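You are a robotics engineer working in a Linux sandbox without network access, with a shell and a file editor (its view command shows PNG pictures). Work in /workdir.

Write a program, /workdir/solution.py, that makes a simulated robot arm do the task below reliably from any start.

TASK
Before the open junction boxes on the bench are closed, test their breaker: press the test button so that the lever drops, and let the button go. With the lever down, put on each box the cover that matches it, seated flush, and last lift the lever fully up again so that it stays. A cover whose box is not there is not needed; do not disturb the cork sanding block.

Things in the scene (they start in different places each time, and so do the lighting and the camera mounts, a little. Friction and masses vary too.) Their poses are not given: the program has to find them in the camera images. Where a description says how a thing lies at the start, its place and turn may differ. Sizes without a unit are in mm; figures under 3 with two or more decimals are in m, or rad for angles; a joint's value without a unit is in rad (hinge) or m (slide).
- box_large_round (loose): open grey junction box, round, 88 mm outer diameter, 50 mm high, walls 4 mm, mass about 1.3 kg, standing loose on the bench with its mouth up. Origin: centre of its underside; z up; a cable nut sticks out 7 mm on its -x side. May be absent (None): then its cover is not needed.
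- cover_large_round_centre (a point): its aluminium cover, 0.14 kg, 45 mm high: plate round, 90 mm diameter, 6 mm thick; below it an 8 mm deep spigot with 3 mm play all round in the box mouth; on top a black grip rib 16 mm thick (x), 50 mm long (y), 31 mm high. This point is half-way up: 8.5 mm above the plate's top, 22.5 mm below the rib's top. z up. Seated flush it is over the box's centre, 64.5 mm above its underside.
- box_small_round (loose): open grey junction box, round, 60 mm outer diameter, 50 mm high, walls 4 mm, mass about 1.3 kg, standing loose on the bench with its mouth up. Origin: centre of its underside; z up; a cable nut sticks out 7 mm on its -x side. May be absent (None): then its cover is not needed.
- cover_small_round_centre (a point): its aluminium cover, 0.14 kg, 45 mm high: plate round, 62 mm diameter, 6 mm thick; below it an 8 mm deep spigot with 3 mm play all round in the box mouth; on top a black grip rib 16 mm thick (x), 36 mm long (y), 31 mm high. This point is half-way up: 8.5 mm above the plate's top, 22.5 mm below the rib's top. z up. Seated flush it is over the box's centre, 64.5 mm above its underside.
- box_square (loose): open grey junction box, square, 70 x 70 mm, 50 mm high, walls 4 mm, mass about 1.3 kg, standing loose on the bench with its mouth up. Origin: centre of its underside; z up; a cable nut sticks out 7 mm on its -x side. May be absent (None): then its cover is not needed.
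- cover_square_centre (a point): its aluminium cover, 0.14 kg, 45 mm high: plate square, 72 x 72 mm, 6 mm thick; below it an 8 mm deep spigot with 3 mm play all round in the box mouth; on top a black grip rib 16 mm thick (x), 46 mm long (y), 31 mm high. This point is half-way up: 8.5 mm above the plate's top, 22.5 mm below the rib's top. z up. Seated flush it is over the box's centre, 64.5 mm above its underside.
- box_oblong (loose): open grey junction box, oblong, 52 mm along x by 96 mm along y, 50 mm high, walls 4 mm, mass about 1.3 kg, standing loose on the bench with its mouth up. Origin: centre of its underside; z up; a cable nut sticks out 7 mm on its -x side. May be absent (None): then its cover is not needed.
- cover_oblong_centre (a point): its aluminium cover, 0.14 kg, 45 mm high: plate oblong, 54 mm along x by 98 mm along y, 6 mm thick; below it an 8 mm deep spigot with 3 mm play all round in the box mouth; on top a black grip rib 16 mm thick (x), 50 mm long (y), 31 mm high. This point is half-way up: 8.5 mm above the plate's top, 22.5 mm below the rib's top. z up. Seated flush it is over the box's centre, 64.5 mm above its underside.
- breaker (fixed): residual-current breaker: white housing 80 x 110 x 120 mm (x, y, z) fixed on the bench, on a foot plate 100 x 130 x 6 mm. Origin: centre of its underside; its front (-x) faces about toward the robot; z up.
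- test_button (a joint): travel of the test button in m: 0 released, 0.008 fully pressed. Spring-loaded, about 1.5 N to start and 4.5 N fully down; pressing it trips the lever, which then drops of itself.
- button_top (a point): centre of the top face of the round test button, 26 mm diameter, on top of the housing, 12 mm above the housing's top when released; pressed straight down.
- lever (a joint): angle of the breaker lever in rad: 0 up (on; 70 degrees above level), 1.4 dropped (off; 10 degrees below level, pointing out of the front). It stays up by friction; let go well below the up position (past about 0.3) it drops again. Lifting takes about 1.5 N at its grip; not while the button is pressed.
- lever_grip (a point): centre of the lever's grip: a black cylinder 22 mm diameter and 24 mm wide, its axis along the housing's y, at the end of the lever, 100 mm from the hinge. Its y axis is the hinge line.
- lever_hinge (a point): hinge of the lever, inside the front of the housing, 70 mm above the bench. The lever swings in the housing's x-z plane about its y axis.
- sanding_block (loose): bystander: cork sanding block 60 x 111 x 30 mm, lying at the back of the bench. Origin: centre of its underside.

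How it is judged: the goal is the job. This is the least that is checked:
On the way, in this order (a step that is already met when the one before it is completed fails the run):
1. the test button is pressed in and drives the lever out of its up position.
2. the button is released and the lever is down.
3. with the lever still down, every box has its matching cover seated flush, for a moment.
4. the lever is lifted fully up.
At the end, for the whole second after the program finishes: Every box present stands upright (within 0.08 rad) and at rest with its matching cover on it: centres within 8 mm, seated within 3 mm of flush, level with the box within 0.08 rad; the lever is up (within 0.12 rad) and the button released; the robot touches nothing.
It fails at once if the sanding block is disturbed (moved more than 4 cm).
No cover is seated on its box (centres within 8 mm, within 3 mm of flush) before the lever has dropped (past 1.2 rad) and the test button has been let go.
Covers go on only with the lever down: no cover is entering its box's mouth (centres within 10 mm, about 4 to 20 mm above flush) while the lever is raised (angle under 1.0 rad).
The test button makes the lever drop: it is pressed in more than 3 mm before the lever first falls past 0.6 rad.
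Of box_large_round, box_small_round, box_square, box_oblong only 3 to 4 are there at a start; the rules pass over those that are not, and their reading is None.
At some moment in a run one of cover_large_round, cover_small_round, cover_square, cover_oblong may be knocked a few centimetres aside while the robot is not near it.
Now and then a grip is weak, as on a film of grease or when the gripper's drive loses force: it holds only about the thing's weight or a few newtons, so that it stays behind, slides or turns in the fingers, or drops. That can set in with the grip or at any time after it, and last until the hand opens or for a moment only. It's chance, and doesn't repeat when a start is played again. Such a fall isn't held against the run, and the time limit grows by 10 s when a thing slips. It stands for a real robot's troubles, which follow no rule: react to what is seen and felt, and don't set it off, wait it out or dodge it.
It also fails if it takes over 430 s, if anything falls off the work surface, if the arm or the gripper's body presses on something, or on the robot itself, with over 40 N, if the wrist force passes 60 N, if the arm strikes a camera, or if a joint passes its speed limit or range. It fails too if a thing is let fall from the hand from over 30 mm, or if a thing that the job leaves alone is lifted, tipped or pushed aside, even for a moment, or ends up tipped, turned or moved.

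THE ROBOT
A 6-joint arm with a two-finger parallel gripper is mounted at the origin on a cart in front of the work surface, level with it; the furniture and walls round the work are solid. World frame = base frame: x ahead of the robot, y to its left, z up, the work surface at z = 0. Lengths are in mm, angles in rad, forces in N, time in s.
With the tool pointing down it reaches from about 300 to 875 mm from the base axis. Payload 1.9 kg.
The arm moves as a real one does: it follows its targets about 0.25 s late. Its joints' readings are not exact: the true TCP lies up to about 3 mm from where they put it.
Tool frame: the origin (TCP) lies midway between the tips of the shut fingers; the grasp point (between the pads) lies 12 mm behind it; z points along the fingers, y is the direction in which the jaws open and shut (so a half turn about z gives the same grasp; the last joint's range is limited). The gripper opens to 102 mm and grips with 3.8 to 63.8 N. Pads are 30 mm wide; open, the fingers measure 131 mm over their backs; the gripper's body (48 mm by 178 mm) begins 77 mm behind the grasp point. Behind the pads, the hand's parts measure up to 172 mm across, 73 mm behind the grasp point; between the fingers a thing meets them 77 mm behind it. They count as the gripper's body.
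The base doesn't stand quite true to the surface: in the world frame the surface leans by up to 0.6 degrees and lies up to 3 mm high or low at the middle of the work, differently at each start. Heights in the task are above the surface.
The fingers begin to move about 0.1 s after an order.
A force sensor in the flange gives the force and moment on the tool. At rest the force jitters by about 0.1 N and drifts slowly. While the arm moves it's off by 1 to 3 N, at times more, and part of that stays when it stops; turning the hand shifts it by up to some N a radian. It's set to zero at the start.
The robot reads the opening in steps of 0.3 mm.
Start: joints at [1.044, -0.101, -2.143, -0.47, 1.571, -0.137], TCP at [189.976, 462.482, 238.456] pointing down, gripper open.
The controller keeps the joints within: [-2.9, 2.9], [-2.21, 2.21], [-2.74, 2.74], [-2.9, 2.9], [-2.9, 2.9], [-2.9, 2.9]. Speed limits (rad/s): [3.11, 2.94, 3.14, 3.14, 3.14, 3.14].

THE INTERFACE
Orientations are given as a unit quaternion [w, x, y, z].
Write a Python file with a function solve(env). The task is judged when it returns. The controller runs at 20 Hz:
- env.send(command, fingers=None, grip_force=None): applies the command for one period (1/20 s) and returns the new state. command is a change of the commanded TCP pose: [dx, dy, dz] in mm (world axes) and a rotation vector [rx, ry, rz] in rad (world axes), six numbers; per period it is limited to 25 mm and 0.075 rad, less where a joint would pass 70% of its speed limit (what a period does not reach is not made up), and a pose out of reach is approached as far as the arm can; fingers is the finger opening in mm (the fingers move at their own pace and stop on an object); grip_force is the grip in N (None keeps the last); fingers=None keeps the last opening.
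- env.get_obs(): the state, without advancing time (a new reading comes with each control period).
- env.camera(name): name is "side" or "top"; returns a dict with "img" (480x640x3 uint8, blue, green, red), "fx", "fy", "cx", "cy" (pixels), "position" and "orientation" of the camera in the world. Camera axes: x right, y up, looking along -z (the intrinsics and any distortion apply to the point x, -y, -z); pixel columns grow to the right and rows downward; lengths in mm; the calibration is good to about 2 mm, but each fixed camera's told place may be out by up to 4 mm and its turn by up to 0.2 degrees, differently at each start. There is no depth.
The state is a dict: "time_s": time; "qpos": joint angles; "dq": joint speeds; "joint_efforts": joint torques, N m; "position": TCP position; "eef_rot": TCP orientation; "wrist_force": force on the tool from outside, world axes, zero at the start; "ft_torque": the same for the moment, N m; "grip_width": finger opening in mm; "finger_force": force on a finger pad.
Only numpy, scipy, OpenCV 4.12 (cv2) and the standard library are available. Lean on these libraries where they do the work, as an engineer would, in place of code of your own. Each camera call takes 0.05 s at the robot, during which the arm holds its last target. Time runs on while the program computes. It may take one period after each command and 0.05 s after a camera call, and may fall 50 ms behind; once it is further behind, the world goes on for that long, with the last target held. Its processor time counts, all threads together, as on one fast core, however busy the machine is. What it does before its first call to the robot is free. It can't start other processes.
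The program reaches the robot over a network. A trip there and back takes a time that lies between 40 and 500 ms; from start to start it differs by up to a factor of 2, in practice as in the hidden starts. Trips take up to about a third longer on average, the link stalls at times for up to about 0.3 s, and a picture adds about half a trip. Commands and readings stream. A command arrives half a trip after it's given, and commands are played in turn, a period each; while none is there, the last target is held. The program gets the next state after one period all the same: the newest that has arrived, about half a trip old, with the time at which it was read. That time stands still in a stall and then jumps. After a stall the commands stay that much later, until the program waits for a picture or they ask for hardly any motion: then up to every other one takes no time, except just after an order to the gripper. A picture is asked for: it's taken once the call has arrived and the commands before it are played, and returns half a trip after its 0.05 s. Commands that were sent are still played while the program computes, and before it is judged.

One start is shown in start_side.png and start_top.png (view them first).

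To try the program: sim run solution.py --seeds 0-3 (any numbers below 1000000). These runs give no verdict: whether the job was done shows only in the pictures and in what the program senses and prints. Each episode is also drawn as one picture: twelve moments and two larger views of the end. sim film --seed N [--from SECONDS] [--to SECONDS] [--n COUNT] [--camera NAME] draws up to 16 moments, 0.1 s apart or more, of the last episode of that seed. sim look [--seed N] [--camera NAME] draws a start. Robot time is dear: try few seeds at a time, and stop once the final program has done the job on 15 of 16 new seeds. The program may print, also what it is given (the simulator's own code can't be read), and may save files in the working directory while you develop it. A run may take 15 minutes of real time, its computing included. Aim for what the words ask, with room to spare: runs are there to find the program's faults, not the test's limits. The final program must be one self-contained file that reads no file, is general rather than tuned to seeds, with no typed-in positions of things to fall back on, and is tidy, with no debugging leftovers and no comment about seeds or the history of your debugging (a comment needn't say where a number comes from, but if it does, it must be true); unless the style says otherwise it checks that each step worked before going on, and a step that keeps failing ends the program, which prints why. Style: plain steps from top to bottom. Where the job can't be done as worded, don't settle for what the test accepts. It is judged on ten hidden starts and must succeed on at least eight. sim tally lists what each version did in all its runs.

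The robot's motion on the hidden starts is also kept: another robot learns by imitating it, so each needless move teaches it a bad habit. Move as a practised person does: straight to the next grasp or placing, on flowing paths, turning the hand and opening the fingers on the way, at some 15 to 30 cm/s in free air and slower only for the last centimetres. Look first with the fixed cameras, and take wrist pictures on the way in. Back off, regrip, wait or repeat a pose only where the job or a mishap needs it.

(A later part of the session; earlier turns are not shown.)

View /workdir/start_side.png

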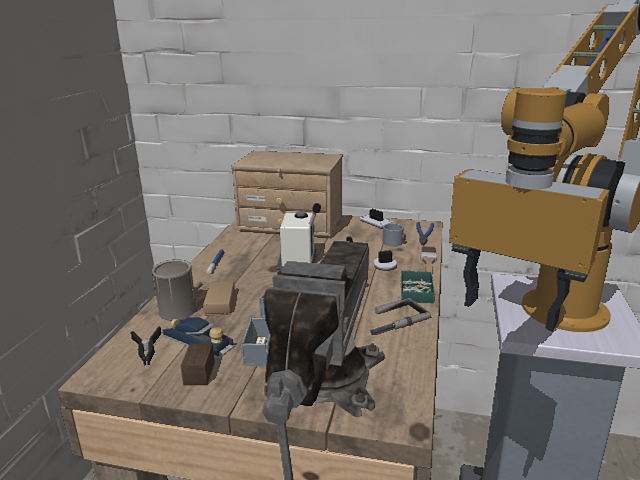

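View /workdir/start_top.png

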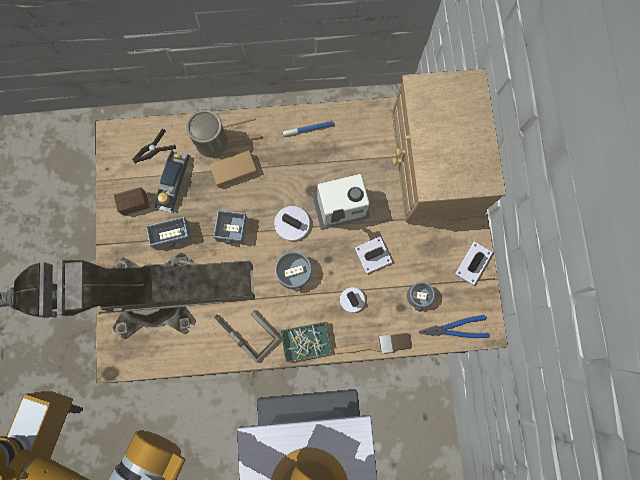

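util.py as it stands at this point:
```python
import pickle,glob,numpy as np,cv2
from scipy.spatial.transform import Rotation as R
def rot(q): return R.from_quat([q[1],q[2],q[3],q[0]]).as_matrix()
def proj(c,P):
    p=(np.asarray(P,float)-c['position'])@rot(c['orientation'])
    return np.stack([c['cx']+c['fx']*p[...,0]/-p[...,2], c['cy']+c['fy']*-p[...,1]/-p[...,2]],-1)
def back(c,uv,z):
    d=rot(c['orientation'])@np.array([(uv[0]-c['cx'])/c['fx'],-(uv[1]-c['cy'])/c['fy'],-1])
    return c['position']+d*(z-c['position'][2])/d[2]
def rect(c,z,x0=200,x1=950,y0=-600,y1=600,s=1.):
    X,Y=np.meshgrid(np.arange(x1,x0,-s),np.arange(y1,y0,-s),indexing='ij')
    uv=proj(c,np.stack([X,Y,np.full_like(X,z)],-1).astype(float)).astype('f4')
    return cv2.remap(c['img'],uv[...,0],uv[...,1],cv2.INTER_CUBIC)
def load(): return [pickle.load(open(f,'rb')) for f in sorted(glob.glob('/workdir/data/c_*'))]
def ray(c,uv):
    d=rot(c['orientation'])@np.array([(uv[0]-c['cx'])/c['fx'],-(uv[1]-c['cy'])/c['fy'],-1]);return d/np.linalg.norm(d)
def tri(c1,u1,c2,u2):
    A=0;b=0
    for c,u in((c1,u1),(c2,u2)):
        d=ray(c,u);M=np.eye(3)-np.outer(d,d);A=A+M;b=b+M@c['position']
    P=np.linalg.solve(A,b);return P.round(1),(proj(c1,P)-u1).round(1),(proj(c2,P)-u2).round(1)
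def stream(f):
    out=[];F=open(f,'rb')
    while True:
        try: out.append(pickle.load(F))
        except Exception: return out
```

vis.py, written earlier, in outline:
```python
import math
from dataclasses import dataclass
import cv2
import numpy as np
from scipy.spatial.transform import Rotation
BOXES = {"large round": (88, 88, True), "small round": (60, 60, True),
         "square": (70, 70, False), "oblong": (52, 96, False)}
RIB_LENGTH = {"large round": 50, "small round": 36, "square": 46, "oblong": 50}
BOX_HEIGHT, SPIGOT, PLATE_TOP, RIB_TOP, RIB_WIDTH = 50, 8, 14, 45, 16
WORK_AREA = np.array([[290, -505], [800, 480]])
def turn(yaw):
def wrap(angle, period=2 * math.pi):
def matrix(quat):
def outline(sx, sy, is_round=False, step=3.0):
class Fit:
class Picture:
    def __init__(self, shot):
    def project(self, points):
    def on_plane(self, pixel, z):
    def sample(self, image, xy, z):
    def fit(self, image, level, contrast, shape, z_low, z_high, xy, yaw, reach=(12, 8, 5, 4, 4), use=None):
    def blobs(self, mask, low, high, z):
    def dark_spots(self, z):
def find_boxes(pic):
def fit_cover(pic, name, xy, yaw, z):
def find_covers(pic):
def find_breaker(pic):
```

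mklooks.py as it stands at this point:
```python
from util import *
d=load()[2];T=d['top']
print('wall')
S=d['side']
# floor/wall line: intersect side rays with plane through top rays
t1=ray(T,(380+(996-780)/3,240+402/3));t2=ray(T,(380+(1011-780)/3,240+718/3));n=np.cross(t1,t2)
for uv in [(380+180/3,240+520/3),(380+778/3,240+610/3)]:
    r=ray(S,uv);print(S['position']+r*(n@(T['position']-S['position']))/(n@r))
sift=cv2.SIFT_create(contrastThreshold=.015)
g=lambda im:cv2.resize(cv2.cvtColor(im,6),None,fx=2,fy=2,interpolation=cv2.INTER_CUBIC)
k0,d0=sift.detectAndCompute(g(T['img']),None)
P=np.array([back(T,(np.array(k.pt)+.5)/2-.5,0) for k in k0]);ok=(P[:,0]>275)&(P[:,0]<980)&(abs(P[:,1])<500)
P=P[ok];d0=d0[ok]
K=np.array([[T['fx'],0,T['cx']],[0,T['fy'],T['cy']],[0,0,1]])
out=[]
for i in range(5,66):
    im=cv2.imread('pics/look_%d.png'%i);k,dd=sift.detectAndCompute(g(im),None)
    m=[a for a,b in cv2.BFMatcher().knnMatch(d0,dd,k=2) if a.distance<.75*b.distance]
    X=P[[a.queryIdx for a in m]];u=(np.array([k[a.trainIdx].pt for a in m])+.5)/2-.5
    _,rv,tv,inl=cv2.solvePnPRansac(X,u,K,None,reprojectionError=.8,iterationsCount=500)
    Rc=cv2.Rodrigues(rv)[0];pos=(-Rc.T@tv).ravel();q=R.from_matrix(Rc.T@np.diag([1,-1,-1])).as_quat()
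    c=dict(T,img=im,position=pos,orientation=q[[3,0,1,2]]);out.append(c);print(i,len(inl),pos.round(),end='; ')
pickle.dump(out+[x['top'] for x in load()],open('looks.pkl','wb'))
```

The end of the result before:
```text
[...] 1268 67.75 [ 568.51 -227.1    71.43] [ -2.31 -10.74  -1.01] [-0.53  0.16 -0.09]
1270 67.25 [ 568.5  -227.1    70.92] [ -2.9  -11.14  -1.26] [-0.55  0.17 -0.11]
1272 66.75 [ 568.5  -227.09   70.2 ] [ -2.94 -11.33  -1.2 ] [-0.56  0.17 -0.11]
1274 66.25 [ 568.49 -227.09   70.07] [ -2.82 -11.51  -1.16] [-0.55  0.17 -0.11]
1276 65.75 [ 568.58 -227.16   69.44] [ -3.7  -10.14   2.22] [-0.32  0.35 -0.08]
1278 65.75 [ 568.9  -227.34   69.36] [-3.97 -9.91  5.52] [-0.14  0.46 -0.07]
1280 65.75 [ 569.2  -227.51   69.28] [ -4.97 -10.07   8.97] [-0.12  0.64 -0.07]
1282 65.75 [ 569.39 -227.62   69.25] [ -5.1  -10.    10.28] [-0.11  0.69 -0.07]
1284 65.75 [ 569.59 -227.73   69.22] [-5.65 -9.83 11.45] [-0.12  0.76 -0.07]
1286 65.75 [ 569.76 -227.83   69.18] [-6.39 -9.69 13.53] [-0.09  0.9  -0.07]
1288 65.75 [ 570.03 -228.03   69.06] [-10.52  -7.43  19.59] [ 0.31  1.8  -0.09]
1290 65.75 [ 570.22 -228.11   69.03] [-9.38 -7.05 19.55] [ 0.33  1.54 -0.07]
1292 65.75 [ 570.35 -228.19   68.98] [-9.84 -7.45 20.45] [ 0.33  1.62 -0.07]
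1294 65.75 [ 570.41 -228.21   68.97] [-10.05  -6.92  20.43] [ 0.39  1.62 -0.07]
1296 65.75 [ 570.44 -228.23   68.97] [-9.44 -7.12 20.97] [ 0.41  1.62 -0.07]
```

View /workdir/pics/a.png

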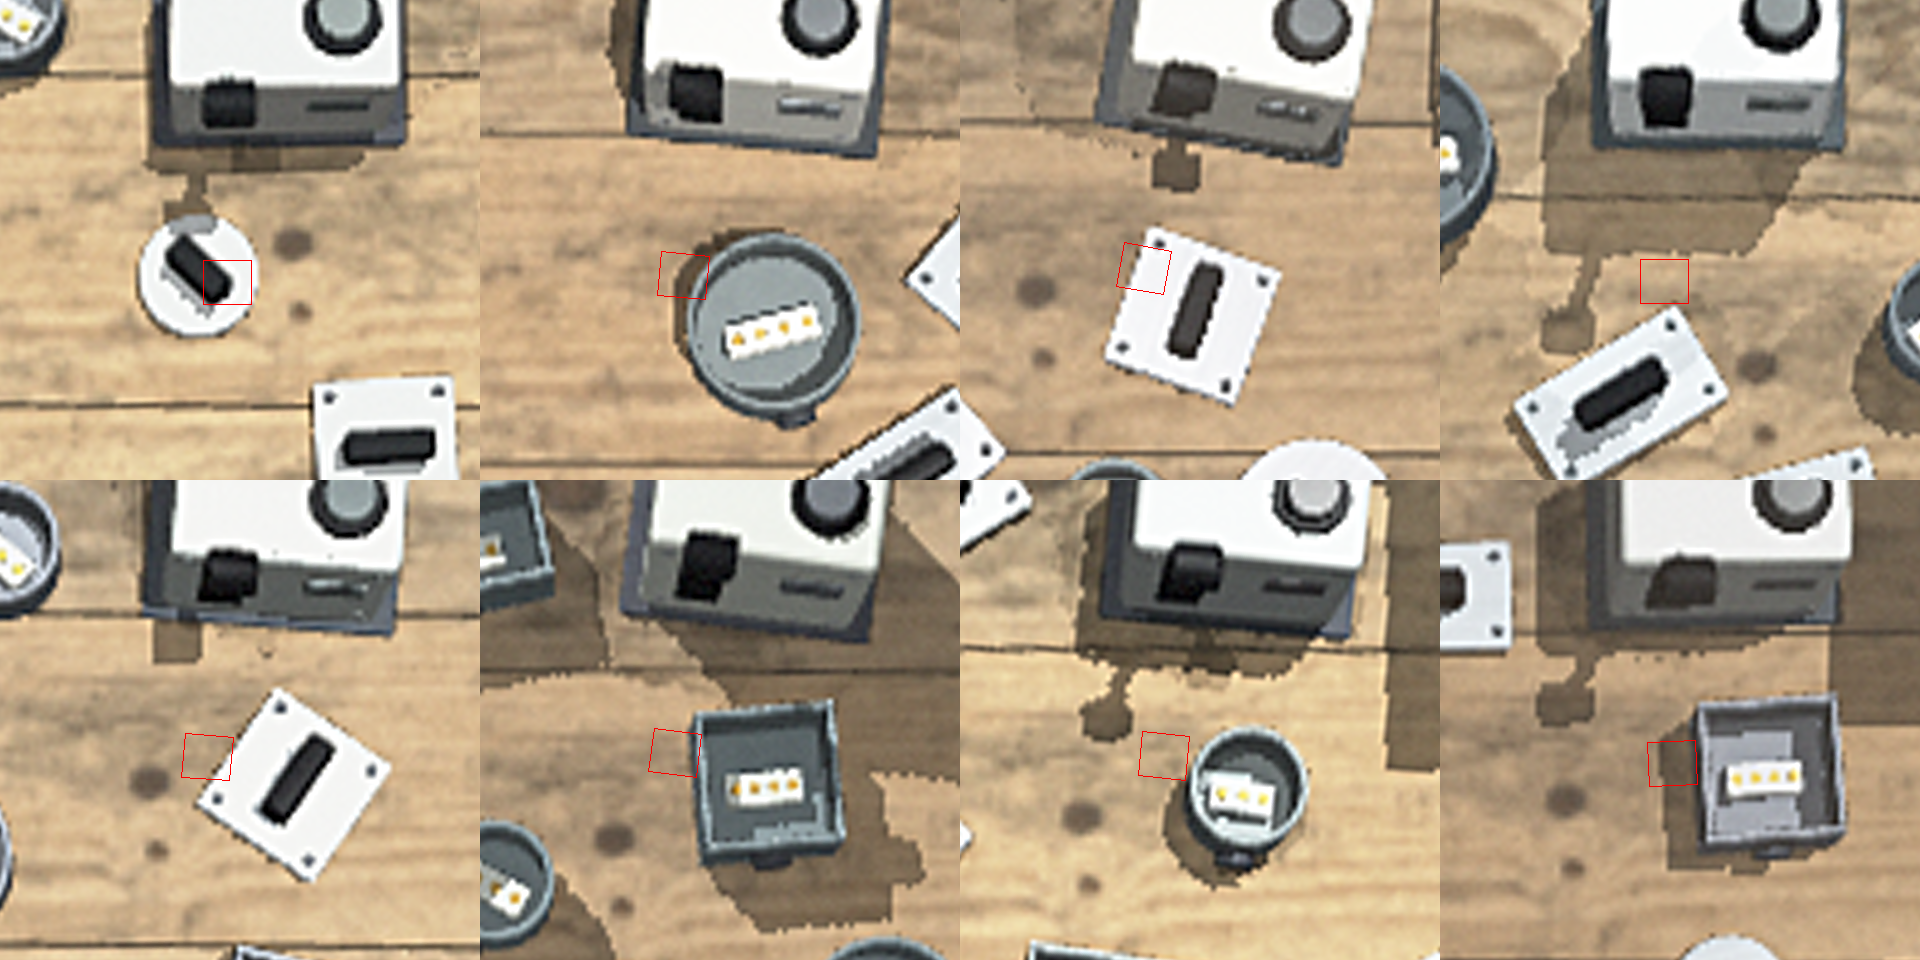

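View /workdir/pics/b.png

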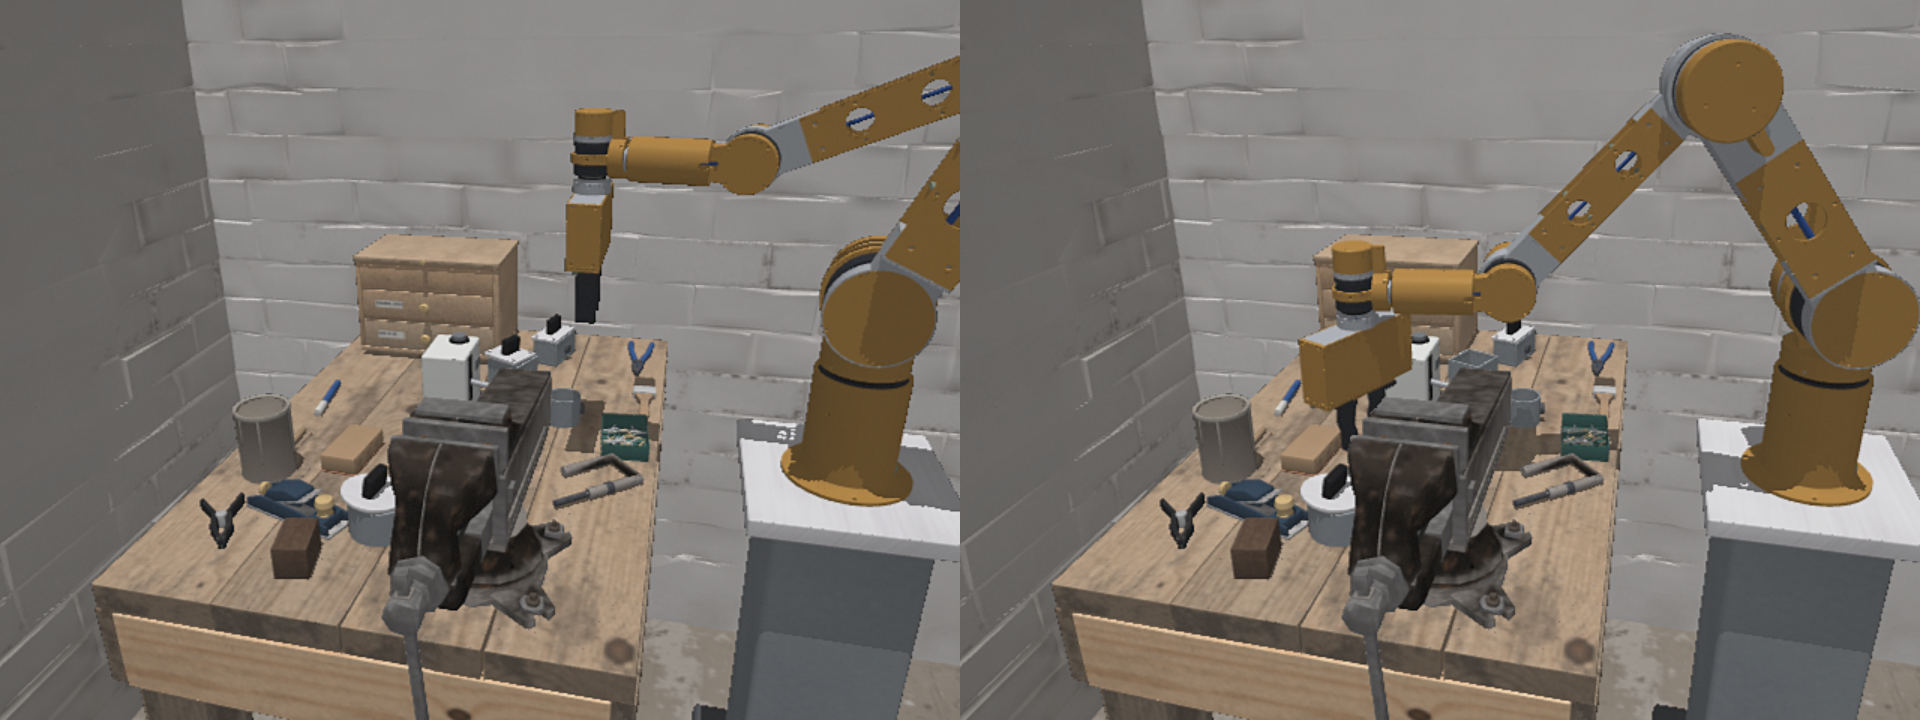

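```bash
cd /workdir; cat > geo2.py <<'E'
from util import *
from vis import *
np.set_printoptions(precision=2,suppress=True,linewidth=200)
S=stream('data/exp1.pkl');L=[s for s in S if len(s)==2];P=[s for s in S if len(s)==5]
print([round(o['position'][2],1) for (c,o),(c0,o0) in zip(L[1:],L) if o['grip_width']<17<=o0['grip_width']])
p0=Picture(P[0][1]);B=find_boxes(p0);C=find_covers(p0);K=find_breaker(p0);pe=Picture(P[-1][1])
for n in ('large round','oblong','square'):
    f=fit_cover(pe,n,B[n].xy,B[n].yaw if n!='large round' else 0,42);print(n,B[n].xy,f.xy-B[n].xy,round(f.yaw-B[n].yaw,3),f.score,C[n].xy,C[n].yaw)
g=pe.fit(pe.grey,70,30,outline(22,24,step=2),50,56,K.xy+turn(K.yaw)@(-121,27),K.yaw,reach=(8,6,5,5));print('lever down',turn(-K.yaw)@(g.xy-K.xy),g.score,g.grow)
Ls=pickle.load(open('looks.pkl','rb'));r=[]
for c in Ls:
    p=Picture(c);k=find_breaker(p);b=k.xy+turn(k.yaw)@(-8,-27)
    mid=np.median(p.sample(p.grey,b+outline(10,10,True)[0],132));ring=np.median(p.sample(p.grey,b+outline(32,32,True)[0],126))
    f=p.fit(-p.grey,-(mid+ring)/2,10,outline(26,26,True,2),132,132,b,0,reach=(5,5,5));r.append(turn(-k.yaw)@(f.xy-k.xy))
print('button',np.median(r,0),np.std(r,0))
for tag,t,s,o,c in P[1:]:
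    p=Picture(t);Rm=matrix(o['eef_rot']);m=o['position']-183*Rm[:,2];yaw=math.atan2(Rm[1,0],Rm[0,0])
    out=[]
    for w,l in((44,168),):
        f=p.fit(p.warmth,.2,.15,outline(w,l,step=2),m[2],m[2],m[:2],yaw,reach=(12,8,5,4,4),use=lambda pts,z,xy,y:np.linalg.norm(pts-xy,axis=1)>40)
        print(tag,m,f.xy-m[:2],round(f.yaw-yaw,3),round(f.score,2),round(f.grow,2))
p=Picture(P[-1][1]);o=P[-1][3];Rm=matrix(o['eef_rot']);m=o['position']-183*Rm[:,2]
cv2.imwrite('pics/a.png',np.vstack([rect(P[-1][1],m[2],360,440,-110,110,.2),rect(P[1][1],333,605,685,-231,-11,.2)[:400,:1100]]))
d=load()[2];im=cv2.resize(d['side']['img'][160:360,420:620],None,fx=5,fy=5,interpolation=2);o=d['obs'];Rm=matrix(o['eef_rot'])
for x in(-24,24):
  for y in(-89,89):
    for h in (89,183): cv2.circle(im,tuple(((proj(d['side'],o['position']+Rm@[x,y,-h])-[420,160]+.5)*5).astype(int)),3,(0,0,255),-1)
cv2.imwrite('pics/b.png',im)
E
python3 geo2.py
```

View /workdir/pics/a.png

View /workdir/pics/b.png

```text
[np.float64(238.4), np.float64(24.7), np.float64(24.9), np.float64(24.9)]
large round [646.54 295.86] [9.57 2.79] 0.462 0.425531914893617 [ 433.82 -183.69] -0.07096820231958878
oblong [ 508.24 -364.78] [ 4.45 -2.49] -0.001 0.52 [ 430.33 -315.98] -0.3424952585362
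square [ 568.51 -227.09] [7.36 0.74] -0.005 0.5416666666666666 [648.36 168.04] 1.1453191766142115
lever down [-118.48   26.5 ] 0.717391304347826 0.08376778209277186
button [ -7.13 -27.45] [0.59 0.61]
button [ 644.9  -120.87  333.03] [ 6.37 -1.65] 0.001 0.97 0.06
large round pre [ 433.83 -183.67  253.02] [ 4.01 -0.89] -0.001 0.6 0.06
large round box [646.54 295.89 278.06] [8.58 2.64] -0.001 0.47 0.02
oblong pre [ 430.33 -315.97  253.01] [ 3.98 -2.29] 0.001 0.6 -0.09
oblong box [ 508.23 -364.77  278.02] [ 4.29 -3.48] -0.001 0.61 -0.04
square pre [648.36 168.05 253.03] [6.47 1.32] 0.002 0.81 0.16
square box [ 568.48 -227.1   278.02] [ 5.2  -3.23] 0.023 0.37 -0.09
end [399.99   0.01 412.99] [ 5.15 -1.09] -0.01 0.8 0.18
```

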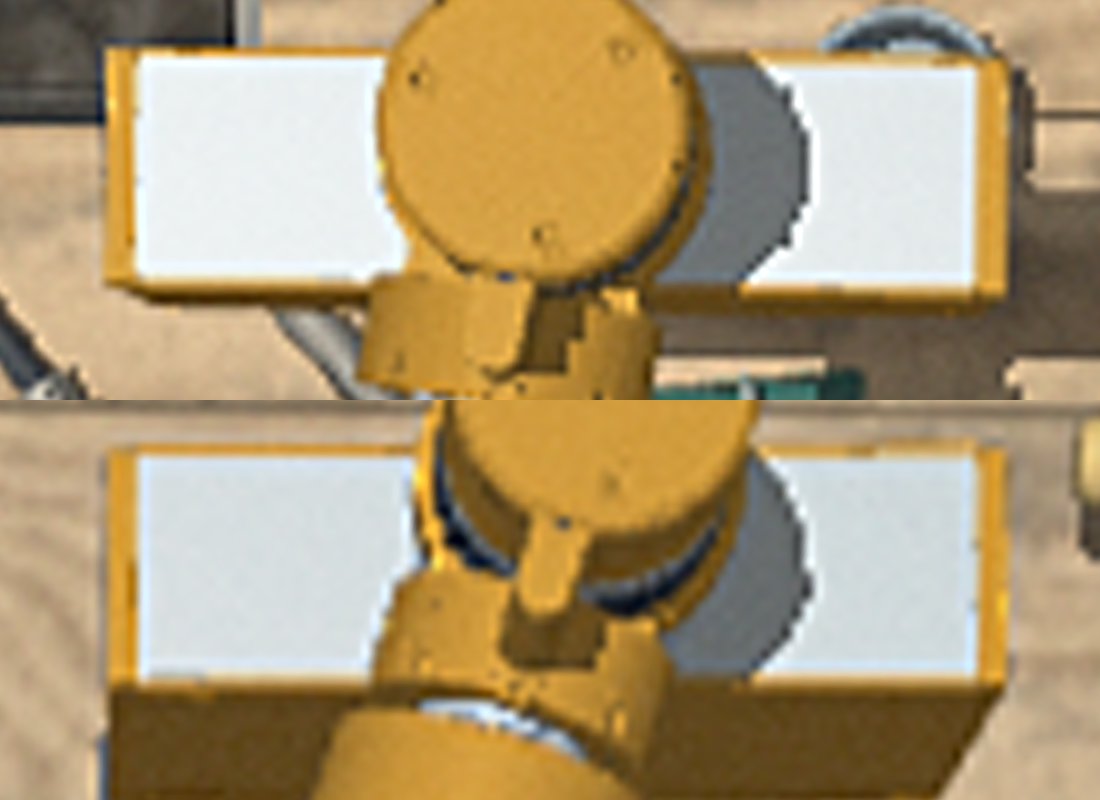

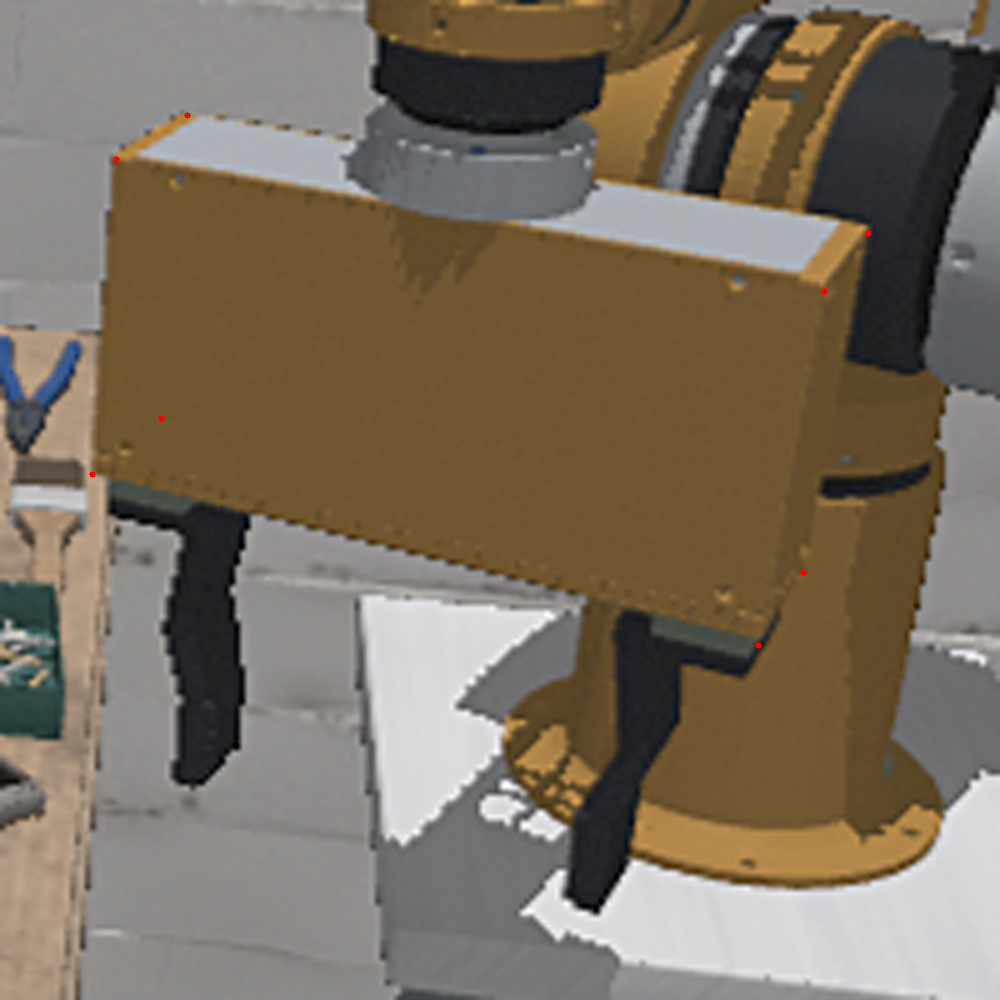

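```bash
cd /workdir; cat > geo3.py <<'E'
from util import *
from vis import *
np.set_printoptions(precision=2,suppress=True,linewidth=200)
S=stream('data/exp1.pkl');P=[s for s in S if len(s)==5]
p0=Picture(P[0][1]);B=find_boxes(p0);C=find_covers(p0);pe=Picture(P[-1][1]);ims=[];ims2=[];ims3=[]
def mark(c,z,xy,yaw,n,g=2):
    im=rect(c,z,xy[0]-60,xy[0]+60,xy[1]-60,xy[1]+60,.25)[:480,:480].copy();sx,sy,r=BOXES[n]
    for q in outline(sx+g,sy+g,r)[0]@turn(yaw).T: cv2.circle(im,(int(round(240-q[1]*4)),int(round(240-q[0]*4))),1,(0,0,255),-1)
    return im
for n,i in (('large round',3),('oblong',5),('square',7)):
    sx,sy,r=BOXES[n]
    f=pe.fit(-pe.bgr[...,0].copy(),-200,40,outline(sx+2,sy+2,r),56,56,B[n].xy,B[n].yaw);print(n,f.xy-B[n].xy,round(f.yaw-B[n].yaw,3),f.score)
    ims.append(mark(P[-1][1],56,B[n].xy,B[n].yaw,n));o=P[i][3]
    ims2.append(mark(P[i][1],o['position'][2]-7,o['position'][:2],B[n].yaw,n))
    ims3.append(mark(P[0][1],50,B[n].xy,B[n].yaw,n,0))
cv2.imwrite('pics/a.png',np.vstack([np.hstack(ims3),np.hstack(ims2),np.hstack(ims)]))
E
python3 geo3.py
```

View /workdir/pics/a.png

```text
large round [7.88 2.14] 0.0 0.8191489361702128
oblong [ 3.84 -2.33] 0.0 0.96
square [7.27 1.05] -0.002 0.9583333333333334
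```

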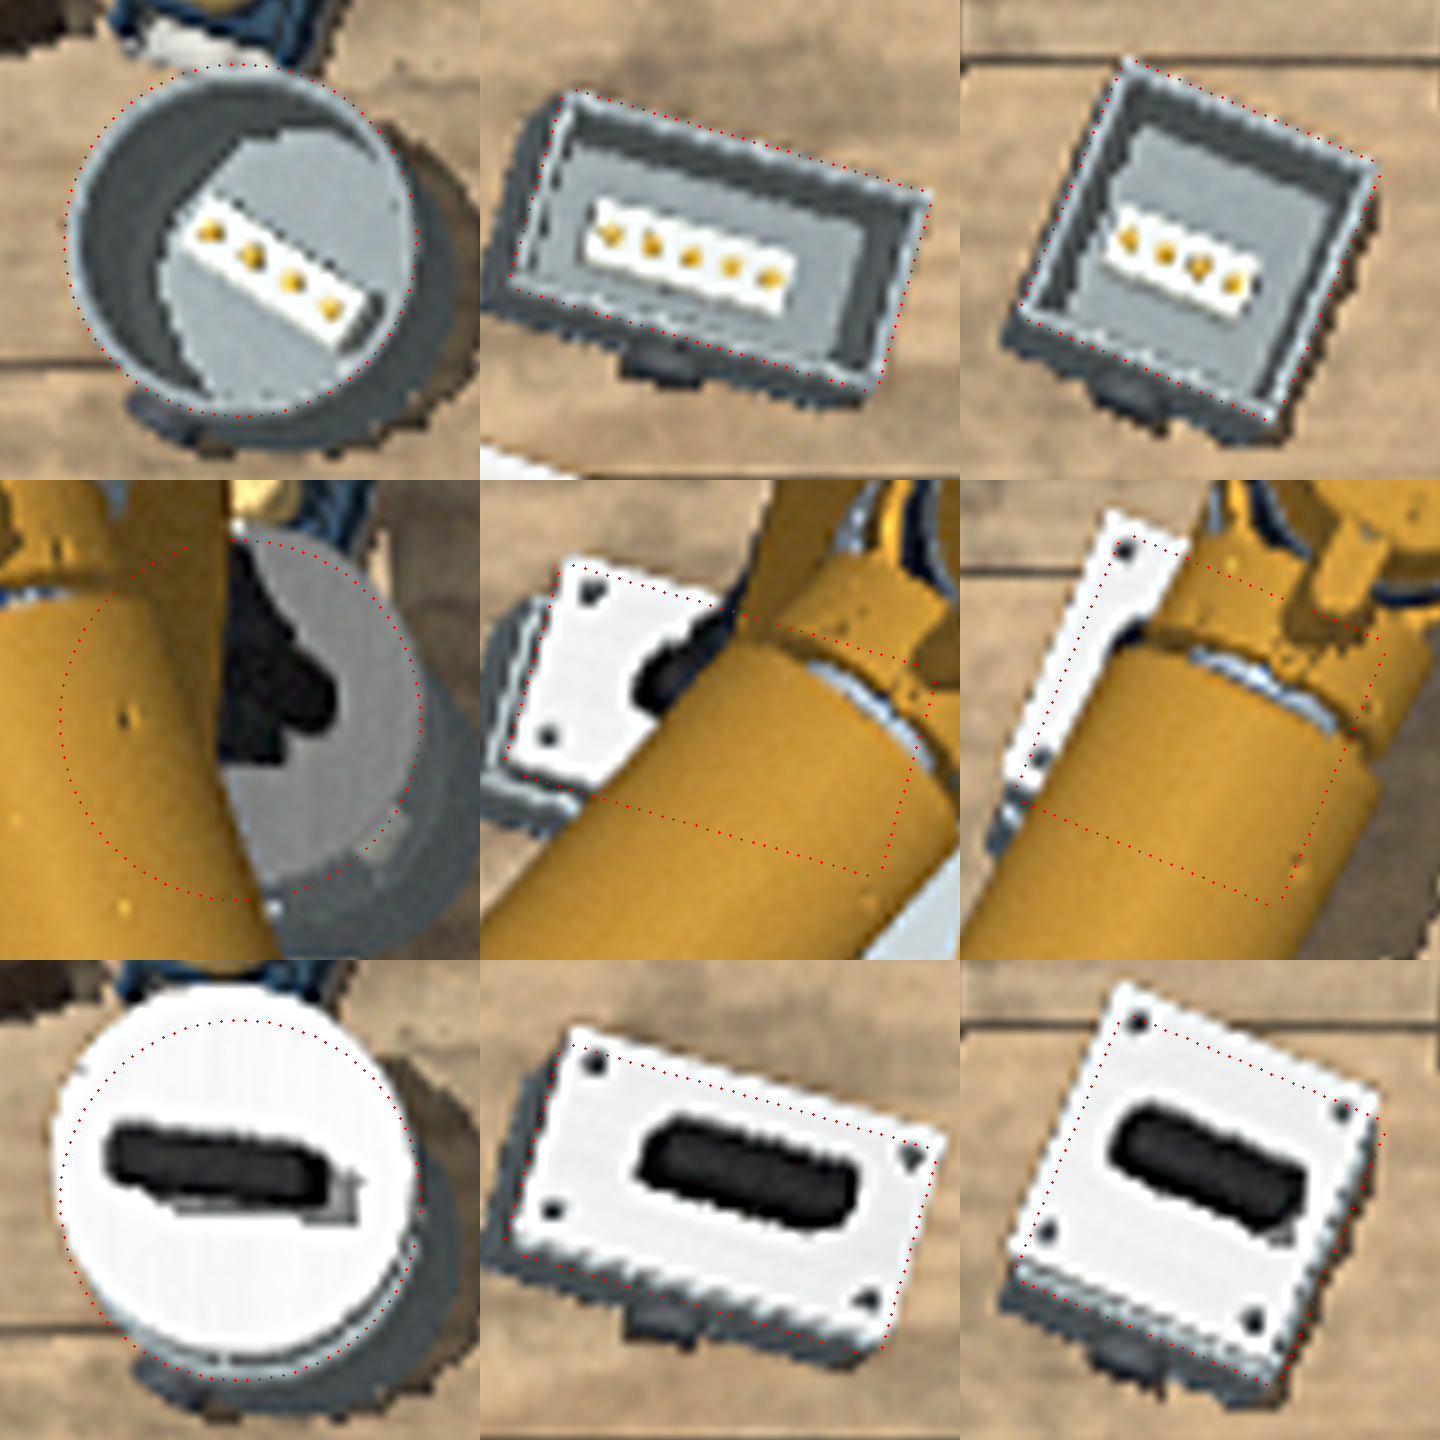

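```bash
cd /workdir; for s in $(seq 70 149); do sim look --seed $s --camera top; done >/dev/null; ls pics/look_* | wc -l; sed -i 's/range(5,66)/range(5,146)/; s/print(i,len(inl),pos.round(),end=.; .)/pass/' mklooks.py; python3 mklooks.py
cat > clr2.py <<'E'
import pickle
from util import *
from vis import *
L=pickle.load(open('looks.pkl','rb'))
def sdf(p,f,sx,sy,r):
    q=abs((p-f.xy)@turn(f.yaw))
    if r: return np.linalg.norm(q,axis=1)-sx/2
    q=q-(sx/2,sy/2);return np.linalg.norm(np.maximum(q,0),axis=1)+np.minimum(q.max(1),0)
out=[]
for i,c in enumerate(L):
    p=Picture(c);b={n:f for n,f in find_boxes(p).items() if f.score>.78};cv=find_covers(p);k=find_breaker(p)
    lv=np.vstack([outline(22,24)[0]+(-118.5,26.5),outline(70,12)[0]+(-75,26.5)])@turn(k.yaw).T+k.xy
    for n,f in b.items():
        g=sdf(lv,f,*BOXES[n]).min()
        if g<22: out.append(('B',round(g,1),i,n))
    for n,f in cv.items():
        g=sdf(lv,f,*BOXES[n]).min()-1
        if g<8 and n in b: out.append(('C',round(g,1),i,n,round(sdf(lv,f,16,RIB_LENGTH[n],0).min())))
for o in sorted(out):print(*o)
S=stream('data/exp1.pkl');P=[s for s in S if len(s)==5];s=P[-1][2]
for name,uv in(('cap top',(597,111)),('link axis',(592,158)),('j4',(749,163)),('j4 bottom',(749,195)),('link bottom',(670,184))):
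    r=ray(s,np.array(uv)/1.5);t=(0-s['position'][1])/r[1];print(name,(s['position']+r*t-[400,0,230]).round())
E
python3 clr2.py
```

```text
145
wall
[ 241.04548539 -537.88453156 -797.30051073]
[-454.37482531 -533.08797605 -788.69185928]
B -19.8 130 large round
B -17.4 110 small round
B -16.1 83 large round
B -7.2 5 large round
B -4.1 2 square
B 0.9 54 square
B 1.2 22 small round
B 3.9 90 small round
B 8.3 96 square
B 10.3 25 oblong
B 10.8 48 large round
B 12.3 41 small round
B 13.1 66 oblong
B 13.5 44 large round
B 13.6 65 oblong
B 14.4 79 small round
B 14.6 46 large round
B 15.6 56 oblong
B 16.6 29 large round
B 18.9 0 square
B 19.0 34 large round
C -27.8 7 small round -8
C -21.2 120 oblong -1
C -18.1 32 square 10
C -16.9 82 large round 2
C -16.0 84 oblong 3
C -14.3 132 oblong 10
C -10.9 103 square 3
C -8.6 95 large round 10
C -8.1 105 square 10
C -4.7 128 small round 7
C -1.4 47 oblong 26
C -0.4 17 small round 19
C 5.6 115 oblong 25
C 6.4 137 small round 23
cap top [ -3.   0. 296.]
link axis [  2.   0. 232.]
j4 [-212.    0.  230.]
j4 bottom [-217.    0.  187.]
link bottom [-109.    0.  198.]
```

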